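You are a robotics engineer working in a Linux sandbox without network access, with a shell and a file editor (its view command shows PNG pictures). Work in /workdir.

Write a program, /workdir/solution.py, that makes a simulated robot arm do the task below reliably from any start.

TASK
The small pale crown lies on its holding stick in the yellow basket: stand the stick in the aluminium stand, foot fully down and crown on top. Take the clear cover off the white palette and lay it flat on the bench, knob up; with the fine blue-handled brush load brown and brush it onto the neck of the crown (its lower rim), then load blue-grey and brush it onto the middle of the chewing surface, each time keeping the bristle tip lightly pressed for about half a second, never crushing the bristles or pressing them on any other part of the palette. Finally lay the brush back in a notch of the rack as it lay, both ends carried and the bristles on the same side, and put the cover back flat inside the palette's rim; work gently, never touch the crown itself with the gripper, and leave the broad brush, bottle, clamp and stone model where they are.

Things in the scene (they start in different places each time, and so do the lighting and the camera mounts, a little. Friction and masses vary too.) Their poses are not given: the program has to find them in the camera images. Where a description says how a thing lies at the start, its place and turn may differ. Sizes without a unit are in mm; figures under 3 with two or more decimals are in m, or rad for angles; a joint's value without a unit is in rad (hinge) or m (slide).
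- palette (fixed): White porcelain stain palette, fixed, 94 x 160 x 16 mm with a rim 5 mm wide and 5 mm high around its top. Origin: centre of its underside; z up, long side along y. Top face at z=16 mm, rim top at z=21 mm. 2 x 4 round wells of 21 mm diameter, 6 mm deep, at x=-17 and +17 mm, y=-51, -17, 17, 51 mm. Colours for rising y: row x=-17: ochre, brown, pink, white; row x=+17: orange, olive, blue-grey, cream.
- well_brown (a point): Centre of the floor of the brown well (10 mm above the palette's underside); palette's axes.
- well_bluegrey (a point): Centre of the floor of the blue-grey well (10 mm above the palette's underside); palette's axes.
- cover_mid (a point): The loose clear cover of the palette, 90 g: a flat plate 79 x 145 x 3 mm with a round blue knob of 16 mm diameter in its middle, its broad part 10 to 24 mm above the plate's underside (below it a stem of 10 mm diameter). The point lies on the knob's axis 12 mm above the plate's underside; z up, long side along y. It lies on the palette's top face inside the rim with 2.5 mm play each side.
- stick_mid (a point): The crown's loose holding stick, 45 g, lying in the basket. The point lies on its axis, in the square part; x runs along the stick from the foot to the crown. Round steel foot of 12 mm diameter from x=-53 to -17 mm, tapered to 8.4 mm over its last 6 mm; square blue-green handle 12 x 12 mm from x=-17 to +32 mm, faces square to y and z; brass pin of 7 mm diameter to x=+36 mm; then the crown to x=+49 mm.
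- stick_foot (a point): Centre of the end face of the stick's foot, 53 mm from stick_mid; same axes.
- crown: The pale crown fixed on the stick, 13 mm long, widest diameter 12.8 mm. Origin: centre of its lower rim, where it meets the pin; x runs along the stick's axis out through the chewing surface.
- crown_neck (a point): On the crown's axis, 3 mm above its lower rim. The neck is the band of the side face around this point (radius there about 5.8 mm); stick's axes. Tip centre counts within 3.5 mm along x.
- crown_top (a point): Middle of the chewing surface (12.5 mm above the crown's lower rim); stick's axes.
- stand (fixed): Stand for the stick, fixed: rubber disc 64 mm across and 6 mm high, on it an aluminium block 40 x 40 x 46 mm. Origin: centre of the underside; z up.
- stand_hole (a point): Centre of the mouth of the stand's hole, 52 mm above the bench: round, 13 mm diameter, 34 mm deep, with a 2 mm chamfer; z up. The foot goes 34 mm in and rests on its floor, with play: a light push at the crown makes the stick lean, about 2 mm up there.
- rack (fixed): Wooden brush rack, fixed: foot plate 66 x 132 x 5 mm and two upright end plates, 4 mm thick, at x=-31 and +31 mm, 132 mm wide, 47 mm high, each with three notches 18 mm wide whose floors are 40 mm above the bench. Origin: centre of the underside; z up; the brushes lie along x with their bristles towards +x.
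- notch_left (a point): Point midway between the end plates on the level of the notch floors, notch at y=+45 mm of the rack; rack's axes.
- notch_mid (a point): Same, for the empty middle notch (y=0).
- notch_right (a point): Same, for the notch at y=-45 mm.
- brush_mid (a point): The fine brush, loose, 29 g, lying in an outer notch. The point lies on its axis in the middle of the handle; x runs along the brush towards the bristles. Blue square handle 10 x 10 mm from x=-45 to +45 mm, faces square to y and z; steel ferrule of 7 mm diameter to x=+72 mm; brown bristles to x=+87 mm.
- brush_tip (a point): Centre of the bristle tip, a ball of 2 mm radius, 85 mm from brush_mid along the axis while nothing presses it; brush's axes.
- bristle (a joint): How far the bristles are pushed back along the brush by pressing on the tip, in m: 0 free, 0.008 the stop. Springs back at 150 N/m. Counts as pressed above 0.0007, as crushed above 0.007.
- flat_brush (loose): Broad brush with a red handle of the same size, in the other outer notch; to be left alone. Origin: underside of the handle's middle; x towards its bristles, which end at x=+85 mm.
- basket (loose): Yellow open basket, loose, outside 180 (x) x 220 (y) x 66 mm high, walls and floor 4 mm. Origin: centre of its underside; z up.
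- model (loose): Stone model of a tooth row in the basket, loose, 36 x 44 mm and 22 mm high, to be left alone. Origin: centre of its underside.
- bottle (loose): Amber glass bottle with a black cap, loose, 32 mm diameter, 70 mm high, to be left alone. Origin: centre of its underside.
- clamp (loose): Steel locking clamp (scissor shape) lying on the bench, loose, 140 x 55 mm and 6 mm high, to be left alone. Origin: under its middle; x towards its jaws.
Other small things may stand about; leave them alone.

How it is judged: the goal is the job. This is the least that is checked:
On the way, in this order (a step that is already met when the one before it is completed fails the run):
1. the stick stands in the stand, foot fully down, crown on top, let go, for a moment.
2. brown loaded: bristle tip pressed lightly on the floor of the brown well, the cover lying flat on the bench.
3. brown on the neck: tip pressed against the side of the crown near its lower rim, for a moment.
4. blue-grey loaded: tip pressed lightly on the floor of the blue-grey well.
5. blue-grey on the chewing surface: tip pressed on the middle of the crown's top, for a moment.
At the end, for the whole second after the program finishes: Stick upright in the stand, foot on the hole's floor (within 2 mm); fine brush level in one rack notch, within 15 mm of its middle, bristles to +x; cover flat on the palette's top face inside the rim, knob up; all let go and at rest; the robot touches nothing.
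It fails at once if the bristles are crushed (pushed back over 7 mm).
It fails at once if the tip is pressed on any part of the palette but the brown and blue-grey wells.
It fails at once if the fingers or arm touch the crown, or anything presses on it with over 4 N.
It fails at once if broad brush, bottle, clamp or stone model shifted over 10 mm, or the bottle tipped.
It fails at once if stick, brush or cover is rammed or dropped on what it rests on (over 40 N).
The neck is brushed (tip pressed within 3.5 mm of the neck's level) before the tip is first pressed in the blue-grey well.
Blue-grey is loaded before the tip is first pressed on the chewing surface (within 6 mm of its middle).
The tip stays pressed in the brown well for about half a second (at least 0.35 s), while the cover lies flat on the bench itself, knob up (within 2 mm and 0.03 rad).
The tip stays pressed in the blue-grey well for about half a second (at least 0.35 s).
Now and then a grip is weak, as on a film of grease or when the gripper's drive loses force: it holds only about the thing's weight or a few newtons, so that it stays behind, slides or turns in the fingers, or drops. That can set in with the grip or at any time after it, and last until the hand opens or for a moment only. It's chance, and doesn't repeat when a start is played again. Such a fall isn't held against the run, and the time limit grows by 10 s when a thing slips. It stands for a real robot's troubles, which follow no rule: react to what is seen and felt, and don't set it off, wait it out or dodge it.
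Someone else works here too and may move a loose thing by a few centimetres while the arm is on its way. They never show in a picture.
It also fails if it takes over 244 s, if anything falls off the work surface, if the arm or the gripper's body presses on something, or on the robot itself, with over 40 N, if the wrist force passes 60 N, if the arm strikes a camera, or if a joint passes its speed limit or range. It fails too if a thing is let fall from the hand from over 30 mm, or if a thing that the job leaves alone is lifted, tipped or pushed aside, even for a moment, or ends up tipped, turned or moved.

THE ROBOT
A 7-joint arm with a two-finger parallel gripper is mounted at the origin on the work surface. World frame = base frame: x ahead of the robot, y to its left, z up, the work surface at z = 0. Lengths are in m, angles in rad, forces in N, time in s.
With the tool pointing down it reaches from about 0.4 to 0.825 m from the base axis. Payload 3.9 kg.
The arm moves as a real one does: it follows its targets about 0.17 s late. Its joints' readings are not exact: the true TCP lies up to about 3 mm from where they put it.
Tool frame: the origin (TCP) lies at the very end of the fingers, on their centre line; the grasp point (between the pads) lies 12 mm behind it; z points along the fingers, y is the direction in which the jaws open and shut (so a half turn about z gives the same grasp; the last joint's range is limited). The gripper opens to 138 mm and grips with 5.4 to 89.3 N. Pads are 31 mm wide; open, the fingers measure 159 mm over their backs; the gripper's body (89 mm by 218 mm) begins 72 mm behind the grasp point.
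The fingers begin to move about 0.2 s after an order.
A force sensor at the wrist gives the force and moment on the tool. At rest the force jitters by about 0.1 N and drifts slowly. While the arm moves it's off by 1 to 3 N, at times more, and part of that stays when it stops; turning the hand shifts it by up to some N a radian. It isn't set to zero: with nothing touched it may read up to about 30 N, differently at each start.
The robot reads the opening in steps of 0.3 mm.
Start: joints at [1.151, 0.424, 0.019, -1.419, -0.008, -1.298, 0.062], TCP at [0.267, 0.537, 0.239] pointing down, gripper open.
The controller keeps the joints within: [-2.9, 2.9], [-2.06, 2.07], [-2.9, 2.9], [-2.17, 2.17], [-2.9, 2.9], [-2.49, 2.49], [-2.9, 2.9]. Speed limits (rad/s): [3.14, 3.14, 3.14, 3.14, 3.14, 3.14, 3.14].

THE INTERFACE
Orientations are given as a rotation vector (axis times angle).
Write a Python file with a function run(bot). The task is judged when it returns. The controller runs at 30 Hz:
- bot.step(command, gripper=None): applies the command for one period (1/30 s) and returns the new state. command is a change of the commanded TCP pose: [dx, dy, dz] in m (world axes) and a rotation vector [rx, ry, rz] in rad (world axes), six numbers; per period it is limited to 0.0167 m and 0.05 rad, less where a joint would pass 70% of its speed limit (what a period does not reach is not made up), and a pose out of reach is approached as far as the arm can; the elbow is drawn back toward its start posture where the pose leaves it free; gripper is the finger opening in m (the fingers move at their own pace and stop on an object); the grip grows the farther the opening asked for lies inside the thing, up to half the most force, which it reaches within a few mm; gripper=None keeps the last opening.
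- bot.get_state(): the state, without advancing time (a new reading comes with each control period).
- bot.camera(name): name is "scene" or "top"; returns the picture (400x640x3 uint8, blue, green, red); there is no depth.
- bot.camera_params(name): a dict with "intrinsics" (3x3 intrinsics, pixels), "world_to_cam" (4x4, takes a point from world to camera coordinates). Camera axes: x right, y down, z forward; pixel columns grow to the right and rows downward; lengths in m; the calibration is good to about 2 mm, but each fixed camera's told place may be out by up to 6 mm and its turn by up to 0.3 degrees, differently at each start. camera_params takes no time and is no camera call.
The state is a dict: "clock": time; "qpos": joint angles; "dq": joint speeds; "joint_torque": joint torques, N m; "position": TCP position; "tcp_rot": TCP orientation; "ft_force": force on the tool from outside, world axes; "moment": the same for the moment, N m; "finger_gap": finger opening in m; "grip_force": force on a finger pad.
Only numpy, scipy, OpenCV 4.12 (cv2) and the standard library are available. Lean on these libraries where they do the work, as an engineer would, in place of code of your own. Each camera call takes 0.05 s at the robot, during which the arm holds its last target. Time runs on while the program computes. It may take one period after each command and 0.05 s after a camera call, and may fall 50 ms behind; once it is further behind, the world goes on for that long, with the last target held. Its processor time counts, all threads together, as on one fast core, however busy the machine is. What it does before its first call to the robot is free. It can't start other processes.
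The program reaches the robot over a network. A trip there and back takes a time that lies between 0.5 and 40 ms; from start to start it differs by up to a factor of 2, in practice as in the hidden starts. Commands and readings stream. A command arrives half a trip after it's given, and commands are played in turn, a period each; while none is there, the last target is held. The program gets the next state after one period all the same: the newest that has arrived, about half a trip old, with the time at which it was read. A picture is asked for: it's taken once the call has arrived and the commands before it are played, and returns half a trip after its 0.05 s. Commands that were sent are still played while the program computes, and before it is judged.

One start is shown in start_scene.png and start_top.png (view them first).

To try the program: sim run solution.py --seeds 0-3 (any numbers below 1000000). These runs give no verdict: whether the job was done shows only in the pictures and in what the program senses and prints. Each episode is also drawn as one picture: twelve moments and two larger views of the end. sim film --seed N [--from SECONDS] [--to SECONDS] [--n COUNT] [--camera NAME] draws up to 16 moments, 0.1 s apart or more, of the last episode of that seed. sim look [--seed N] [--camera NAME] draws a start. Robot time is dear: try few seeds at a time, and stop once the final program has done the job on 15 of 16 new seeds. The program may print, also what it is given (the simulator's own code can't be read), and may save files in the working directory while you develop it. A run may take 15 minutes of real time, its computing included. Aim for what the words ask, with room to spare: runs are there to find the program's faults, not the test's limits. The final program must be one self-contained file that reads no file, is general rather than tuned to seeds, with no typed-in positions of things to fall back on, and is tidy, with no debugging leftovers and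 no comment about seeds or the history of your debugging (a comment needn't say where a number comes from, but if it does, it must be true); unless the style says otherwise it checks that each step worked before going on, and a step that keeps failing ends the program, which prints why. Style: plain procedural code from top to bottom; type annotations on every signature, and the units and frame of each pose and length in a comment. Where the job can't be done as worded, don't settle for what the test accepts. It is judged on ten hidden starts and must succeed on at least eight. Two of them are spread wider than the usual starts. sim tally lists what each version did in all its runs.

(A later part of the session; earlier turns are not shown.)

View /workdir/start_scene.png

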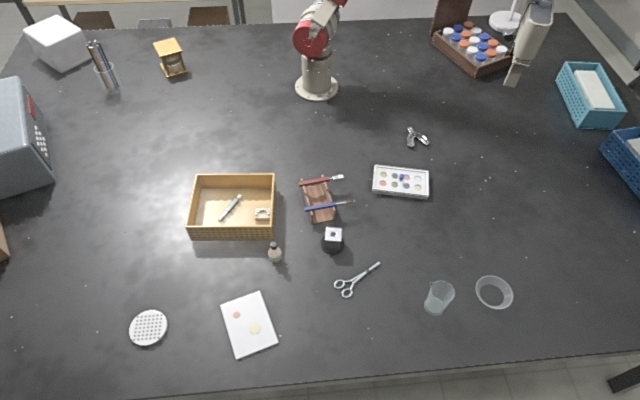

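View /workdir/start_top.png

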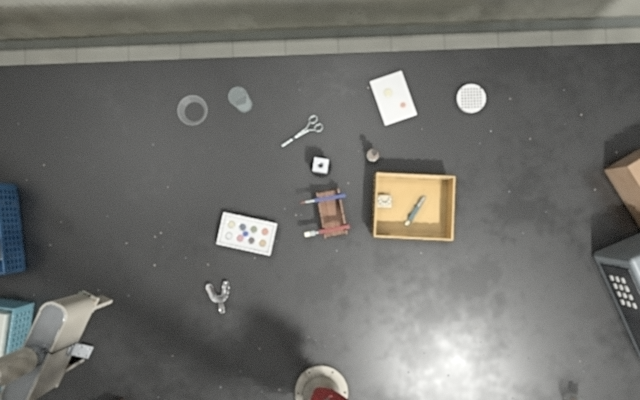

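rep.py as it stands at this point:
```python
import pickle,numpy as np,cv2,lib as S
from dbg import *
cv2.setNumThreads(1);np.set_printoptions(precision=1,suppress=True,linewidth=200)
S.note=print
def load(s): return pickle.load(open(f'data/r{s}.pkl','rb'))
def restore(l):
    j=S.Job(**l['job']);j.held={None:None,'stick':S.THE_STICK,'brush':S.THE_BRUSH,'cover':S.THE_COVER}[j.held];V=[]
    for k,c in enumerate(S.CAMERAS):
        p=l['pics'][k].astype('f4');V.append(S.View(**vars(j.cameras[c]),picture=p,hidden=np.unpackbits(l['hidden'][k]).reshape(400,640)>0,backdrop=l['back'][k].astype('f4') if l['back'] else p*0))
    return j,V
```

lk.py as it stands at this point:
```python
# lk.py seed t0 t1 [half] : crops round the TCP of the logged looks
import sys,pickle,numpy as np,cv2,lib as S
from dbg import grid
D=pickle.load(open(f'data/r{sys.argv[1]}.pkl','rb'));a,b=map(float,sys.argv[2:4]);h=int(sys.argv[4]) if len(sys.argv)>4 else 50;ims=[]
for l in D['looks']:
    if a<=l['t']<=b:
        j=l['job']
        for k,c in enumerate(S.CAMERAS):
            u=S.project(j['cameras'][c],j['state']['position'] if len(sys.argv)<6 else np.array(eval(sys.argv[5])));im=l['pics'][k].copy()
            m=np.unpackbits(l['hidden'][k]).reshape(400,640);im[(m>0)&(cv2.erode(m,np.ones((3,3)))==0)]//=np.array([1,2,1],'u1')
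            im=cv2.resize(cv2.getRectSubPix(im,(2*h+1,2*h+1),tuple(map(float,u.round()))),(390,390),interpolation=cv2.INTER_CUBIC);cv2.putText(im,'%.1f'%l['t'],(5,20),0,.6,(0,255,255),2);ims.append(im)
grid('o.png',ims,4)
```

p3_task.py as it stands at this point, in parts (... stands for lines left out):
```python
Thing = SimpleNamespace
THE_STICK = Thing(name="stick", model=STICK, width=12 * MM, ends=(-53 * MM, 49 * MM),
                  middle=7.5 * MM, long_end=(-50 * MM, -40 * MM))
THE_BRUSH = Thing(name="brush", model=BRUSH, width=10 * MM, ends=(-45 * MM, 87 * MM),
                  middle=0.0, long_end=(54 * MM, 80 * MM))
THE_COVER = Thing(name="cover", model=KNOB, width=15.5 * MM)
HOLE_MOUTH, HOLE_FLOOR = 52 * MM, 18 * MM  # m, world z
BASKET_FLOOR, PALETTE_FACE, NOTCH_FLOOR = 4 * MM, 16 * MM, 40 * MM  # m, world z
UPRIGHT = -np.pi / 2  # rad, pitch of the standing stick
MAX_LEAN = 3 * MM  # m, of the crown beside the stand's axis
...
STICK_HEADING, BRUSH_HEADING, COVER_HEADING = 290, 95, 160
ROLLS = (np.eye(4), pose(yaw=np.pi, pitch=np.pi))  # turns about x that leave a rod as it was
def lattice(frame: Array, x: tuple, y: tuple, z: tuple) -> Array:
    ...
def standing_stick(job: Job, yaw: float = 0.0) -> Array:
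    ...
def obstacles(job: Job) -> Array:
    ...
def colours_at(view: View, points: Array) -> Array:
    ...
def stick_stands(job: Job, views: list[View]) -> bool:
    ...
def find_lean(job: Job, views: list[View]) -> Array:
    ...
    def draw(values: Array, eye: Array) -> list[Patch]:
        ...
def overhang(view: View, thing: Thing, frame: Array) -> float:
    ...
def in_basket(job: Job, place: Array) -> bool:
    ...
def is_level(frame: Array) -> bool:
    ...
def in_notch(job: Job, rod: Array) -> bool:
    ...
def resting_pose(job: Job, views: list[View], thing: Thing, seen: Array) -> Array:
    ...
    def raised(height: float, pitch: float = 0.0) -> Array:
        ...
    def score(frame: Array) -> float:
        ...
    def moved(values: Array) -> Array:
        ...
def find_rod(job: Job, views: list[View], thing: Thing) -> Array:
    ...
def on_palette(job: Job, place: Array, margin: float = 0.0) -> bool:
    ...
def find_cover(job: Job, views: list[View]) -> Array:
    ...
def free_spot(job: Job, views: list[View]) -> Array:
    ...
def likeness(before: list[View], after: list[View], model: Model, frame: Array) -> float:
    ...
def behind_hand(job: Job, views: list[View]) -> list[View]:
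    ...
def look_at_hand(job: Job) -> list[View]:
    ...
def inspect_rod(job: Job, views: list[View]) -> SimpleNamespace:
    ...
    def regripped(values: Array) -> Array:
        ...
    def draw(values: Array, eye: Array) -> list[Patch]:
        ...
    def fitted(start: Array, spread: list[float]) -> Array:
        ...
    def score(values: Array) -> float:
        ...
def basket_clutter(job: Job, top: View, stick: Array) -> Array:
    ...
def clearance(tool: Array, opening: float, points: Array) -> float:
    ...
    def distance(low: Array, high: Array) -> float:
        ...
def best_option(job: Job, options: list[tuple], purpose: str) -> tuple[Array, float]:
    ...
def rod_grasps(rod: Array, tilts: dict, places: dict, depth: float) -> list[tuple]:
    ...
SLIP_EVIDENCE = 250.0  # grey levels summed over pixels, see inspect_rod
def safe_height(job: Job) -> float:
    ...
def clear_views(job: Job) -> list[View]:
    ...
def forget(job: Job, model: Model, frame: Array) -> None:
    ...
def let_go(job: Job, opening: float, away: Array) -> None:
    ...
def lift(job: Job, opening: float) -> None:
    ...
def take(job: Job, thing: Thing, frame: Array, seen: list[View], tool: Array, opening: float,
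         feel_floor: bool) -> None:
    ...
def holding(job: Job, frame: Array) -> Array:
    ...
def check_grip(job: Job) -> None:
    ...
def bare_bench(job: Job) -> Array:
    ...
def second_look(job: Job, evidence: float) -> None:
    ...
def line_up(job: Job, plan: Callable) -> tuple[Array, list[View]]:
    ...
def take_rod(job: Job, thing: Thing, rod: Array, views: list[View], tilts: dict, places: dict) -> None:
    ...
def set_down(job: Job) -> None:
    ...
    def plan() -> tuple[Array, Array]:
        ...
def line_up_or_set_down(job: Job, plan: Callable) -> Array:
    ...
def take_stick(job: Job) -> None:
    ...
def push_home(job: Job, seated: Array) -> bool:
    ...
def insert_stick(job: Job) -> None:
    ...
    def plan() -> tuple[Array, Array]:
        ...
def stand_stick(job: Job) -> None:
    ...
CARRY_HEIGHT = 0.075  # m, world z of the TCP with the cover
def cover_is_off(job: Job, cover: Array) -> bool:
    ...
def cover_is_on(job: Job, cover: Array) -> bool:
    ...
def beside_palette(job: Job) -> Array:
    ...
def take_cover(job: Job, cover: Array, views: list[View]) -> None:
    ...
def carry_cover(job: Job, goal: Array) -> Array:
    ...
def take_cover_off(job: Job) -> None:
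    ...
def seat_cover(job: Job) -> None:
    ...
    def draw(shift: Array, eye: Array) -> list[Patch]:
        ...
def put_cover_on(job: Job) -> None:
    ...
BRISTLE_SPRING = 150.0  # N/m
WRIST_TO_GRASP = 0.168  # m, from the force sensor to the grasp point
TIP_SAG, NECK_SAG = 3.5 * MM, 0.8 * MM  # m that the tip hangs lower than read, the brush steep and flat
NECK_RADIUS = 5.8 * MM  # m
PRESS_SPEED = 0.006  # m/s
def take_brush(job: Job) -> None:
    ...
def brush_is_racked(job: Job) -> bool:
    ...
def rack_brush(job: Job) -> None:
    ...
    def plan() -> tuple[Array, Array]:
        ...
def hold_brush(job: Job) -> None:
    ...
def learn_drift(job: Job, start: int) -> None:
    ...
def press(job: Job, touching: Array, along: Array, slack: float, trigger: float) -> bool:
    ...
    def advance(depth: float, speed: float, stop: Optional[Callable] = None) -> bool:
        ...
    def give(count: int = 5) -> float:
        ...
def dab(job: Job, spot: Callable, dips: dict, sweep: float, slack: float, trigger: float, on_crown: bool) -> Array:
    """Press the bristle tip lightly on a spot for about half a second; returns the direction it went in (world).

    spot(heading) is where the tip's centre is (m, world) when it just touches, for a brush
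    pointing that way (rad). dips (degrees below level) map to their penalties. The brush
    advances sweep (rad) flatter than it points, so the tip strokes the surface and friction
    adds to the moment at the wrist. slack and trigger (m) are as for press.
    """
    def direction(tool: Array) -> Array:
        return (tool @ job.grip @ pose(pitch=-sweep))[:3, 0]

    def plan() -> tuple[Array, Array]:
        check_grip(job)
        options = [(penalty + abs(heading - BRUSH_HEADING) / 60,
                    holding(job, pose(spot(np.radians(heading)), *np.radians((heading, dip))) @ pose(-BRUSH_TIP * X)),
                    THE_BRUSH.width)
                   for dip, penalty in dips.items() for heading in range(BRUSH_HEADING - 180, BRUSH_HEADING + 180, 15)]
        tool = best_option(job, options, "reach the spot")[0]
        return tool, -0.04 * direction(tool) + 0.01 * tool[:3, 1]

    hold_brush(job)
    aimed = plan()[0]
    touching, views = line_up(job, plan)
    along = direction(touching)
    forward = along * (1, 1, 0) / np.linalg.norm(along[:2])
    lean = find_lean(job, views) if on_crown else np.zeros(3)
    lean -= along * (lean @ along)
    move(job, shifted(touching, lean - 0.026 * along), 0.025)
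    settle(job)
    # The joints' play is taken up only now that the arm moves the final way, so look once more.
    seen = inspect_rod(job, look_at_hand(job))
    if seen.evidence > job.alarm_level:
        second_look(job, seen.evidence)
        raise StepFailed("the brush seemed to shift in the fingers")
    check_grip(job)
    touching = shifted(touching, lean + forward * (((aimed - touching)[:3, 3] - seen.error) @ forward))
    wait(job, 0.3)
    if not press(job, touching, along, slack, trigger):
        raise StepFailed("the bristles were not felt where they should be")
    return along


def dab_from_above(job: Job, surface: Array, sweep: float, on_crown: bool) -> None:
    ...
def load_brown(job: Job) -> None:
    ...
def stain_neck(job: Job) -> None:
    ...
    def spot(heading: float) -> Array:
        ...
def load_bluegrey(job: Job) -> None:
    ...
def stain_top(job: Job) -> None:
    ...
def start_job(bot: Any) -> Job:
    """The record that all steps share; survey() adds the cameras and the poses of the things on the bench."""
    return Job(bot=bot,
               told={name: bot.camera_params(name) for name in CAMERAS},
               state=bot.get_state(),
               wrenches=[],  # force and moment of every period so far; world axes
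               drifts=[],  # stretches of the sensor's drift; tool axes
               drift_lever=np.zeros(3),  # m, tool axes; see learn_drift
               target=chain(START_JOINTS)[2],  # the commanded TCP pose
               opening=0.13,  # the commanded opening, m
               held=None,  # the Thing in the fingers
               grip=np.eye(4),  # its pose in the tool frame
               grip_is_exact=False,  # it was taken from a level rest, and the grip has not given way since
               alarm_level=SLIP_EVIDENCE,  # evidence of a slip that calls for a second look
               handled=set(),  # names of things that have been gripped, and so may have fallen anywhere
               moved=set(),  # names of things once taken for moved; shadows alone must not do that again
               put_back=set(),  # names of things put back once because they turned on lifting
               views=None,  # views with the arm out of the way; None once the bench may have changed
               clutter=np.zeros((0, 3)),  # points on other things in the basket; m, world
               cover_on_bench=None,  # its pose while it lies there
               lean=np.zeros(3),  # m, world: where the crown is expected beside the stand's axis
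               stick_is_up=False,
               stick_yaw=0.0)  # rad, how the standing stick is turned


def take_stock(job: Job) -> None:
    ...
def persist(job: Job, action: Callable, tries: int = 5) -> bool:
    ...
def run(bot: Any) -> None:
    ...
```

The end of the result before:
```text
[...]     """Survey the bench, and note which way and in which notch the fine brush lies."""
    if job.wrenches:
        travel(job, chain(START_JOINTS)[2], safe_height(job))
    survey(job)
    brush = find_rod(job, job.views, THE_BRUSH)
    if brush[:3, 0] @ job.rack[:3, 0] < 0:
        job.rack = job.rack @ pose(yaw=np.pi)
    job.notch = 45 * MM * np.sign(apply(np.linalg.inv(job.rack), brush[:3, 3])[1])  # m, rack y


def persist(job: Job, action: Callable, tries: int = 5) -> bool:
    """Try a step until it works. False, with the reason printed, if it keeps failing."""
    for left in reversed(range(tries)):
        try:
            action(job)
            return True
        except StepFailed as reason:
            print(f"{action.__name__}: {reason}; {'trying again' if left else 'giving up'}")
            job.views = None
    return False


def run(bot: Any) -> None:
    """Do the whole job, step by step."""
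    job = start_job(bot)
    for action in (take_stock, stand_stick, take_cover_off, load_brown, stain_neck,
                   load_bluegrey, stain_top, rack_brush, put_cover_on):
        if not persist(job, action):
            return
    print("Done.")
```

```bash
cd /workdir && python3 - <<'P'
def rep(a,b,n=1):
    global s
    assert s.count(a)==n,(a,s.count(a))
    s=s.replace(a,b)
s=open('p3_task.py').read()
rep('''    if not press(job, touching, along, slack, trigger):
        raise StepFailed("the bristles were not felt where they should be")
''','''    if not press(job, touching, along, slack + job.extra_slack, trigger):
        job.extra_slack = min(job.extra_slack + 2 * MM, 4 * MM)
        raise StepFailed("the bristles were not felt where they should be")
    job.extra_slack = 0.0
''')
rep('''               lean=np.zeros(3),''','''               extra_slack=0.0,  # m that the brush may go farther after a press that was not felt
               lean=np.zeros(3),''')
open('p3_task.py','w').write(s)
P
cat p1_vision.py p2_arm.py p3_task.py > lib.py
cat > t14.py <<'P'
from rep import *
from multiprocessing import Pool
adj=S.adjust_cameras
def f(s):
    D=load(s);Ls=iter(D['looks']);j0=D['looks'][0]['job'];j=S.Job(**j0);out=[]
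    def look(job,c=2):
        l=next(Ls);job.state=l['job']['state'];return restore(l)[1]
    S.look=look;S.travel=S.set_fingers=lambda *a:0
    def a2(told,marks):
        r=adj(told,marks);e=np.array([[S.project(r[0][c],p)-px[k] for k,c in enumerate(S.CAMERAS)] for p,_,px in marks])
        d=[(S.on_level(r[0]['top'],px[0],p[2])-S.on_level(r[0]['scene'],px[1],p[2]))[:2]*1e3 for p,_,px in marks]
        out.append(f'{s} {r[1]:.2f} disagree mm {np.array(d).ravel()} fingers px {e[3:].ravel()}');return r
    S.adjust_cameras=a2;S.survey(j);return out[0]
print('\n'.join(Pool(4).map(f,[37,118,9,11,12,13,14,29,45])))
P
OMP_NUM_THREADS=1 python3 t14.py; python3 lk.py 37 1 13 40
```

View /workdir/o.png

```text
37 0.31 disagree mm [ -1.   -0.6  -2.    1.7  -1.4   2.2  41.5   0.9  -1.9  -1.6  30.4 -14.7] fingers px [-0.2 -0.3  4.9 10.6 -0.1  0.6 -0.8 -1.1 -0.2  0.7 -4.5  8.6]
118 0.14 disagree mm [ 1.3 -1.  -0.7  0.6 -3.2 -0.7 -0.5  9.5  0.2 -1.1  5.4 -0.2] fingers px [ 3.2 -0.1  0.3 -0.2 -0.5  0.2  0.1 -0.1 -0.1  0.2  0.1  1.4]
9 0.10 disagree mm [ 3.   0.3  0.2  2.7 -4.5 -1.2 -0.2 -0.1  0.6 -0.7  0.3 -0.5] fingers px [ 0.  -0.1 -0.  -0.  -0.2  0.1 -0.   0.1  0.1  0.1 -0.3  0. ]
11 0.21 disagree mm [ 2.2 -1.  -0.6  2.6 -1.9  0.2 -1.   2.   0.3 -1.4  1.6 -1.9] fingers px [ 0.5 -0.5  0.2  0.  -0.6 -0.1  0.1  0.2 -0.3  0.4 -0.4  0.2]
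12 0.17 disagree mm [ 1.2  0.6 -0.5  3.3 -6.9  2.5  0.9 -2.1  0.2 -0.6  1.2 -2.8] fingers px [-0.5  0.3 -0.3  0.1 -0.4  0.1  0.2 -0.1  0.1 -0.  -1.2  0.5]
13 0.13 disagree mm [ 1.3 -0.9  0.6  0.8 -4.5  1.1 -1.4  0.6  1.1 -0.7  1.1 -0.6] fingers px [ 0.2 -0.2 -0.1 -0.2 -0.2  0.3  0.   0.1 -0.1  0.2 -0.1  0.2]
14 0.09 disagree mm [ 1.2 -0.5  0.1  0.7 -7.3 -0.6  0.9 -0.1  0.5  0.5  0.6 -0.1] fingers px [ 0.3 -0.  -0.3  0.3  0.   0.   0.2  0.1 -0.1  0.2  0.  -0. ]
29 0.13 disagree mm [ 1.2 -0.8 -1.9  0.8 -1.2  0.5 -0.8 -0.6  0.6  0.8  2.3 -0.7] fingers px [-0.3 -0.1 -0.  -0.1  0.1  0.2  0.2  0.  -0.   0.4 -0.2  0.4]
45 0.21 disagree mm [ 1.9  1.2  1.5  1.6 -4.5  0.  -0.1 -1.2 -0.  -1.2 -0.2 -0. ] fingers px [-0.3 -0.4 -0.   0.3 -0.3  0.1 -0.2 -0.1  0.1  0.2 -0.1 -0.2]
```

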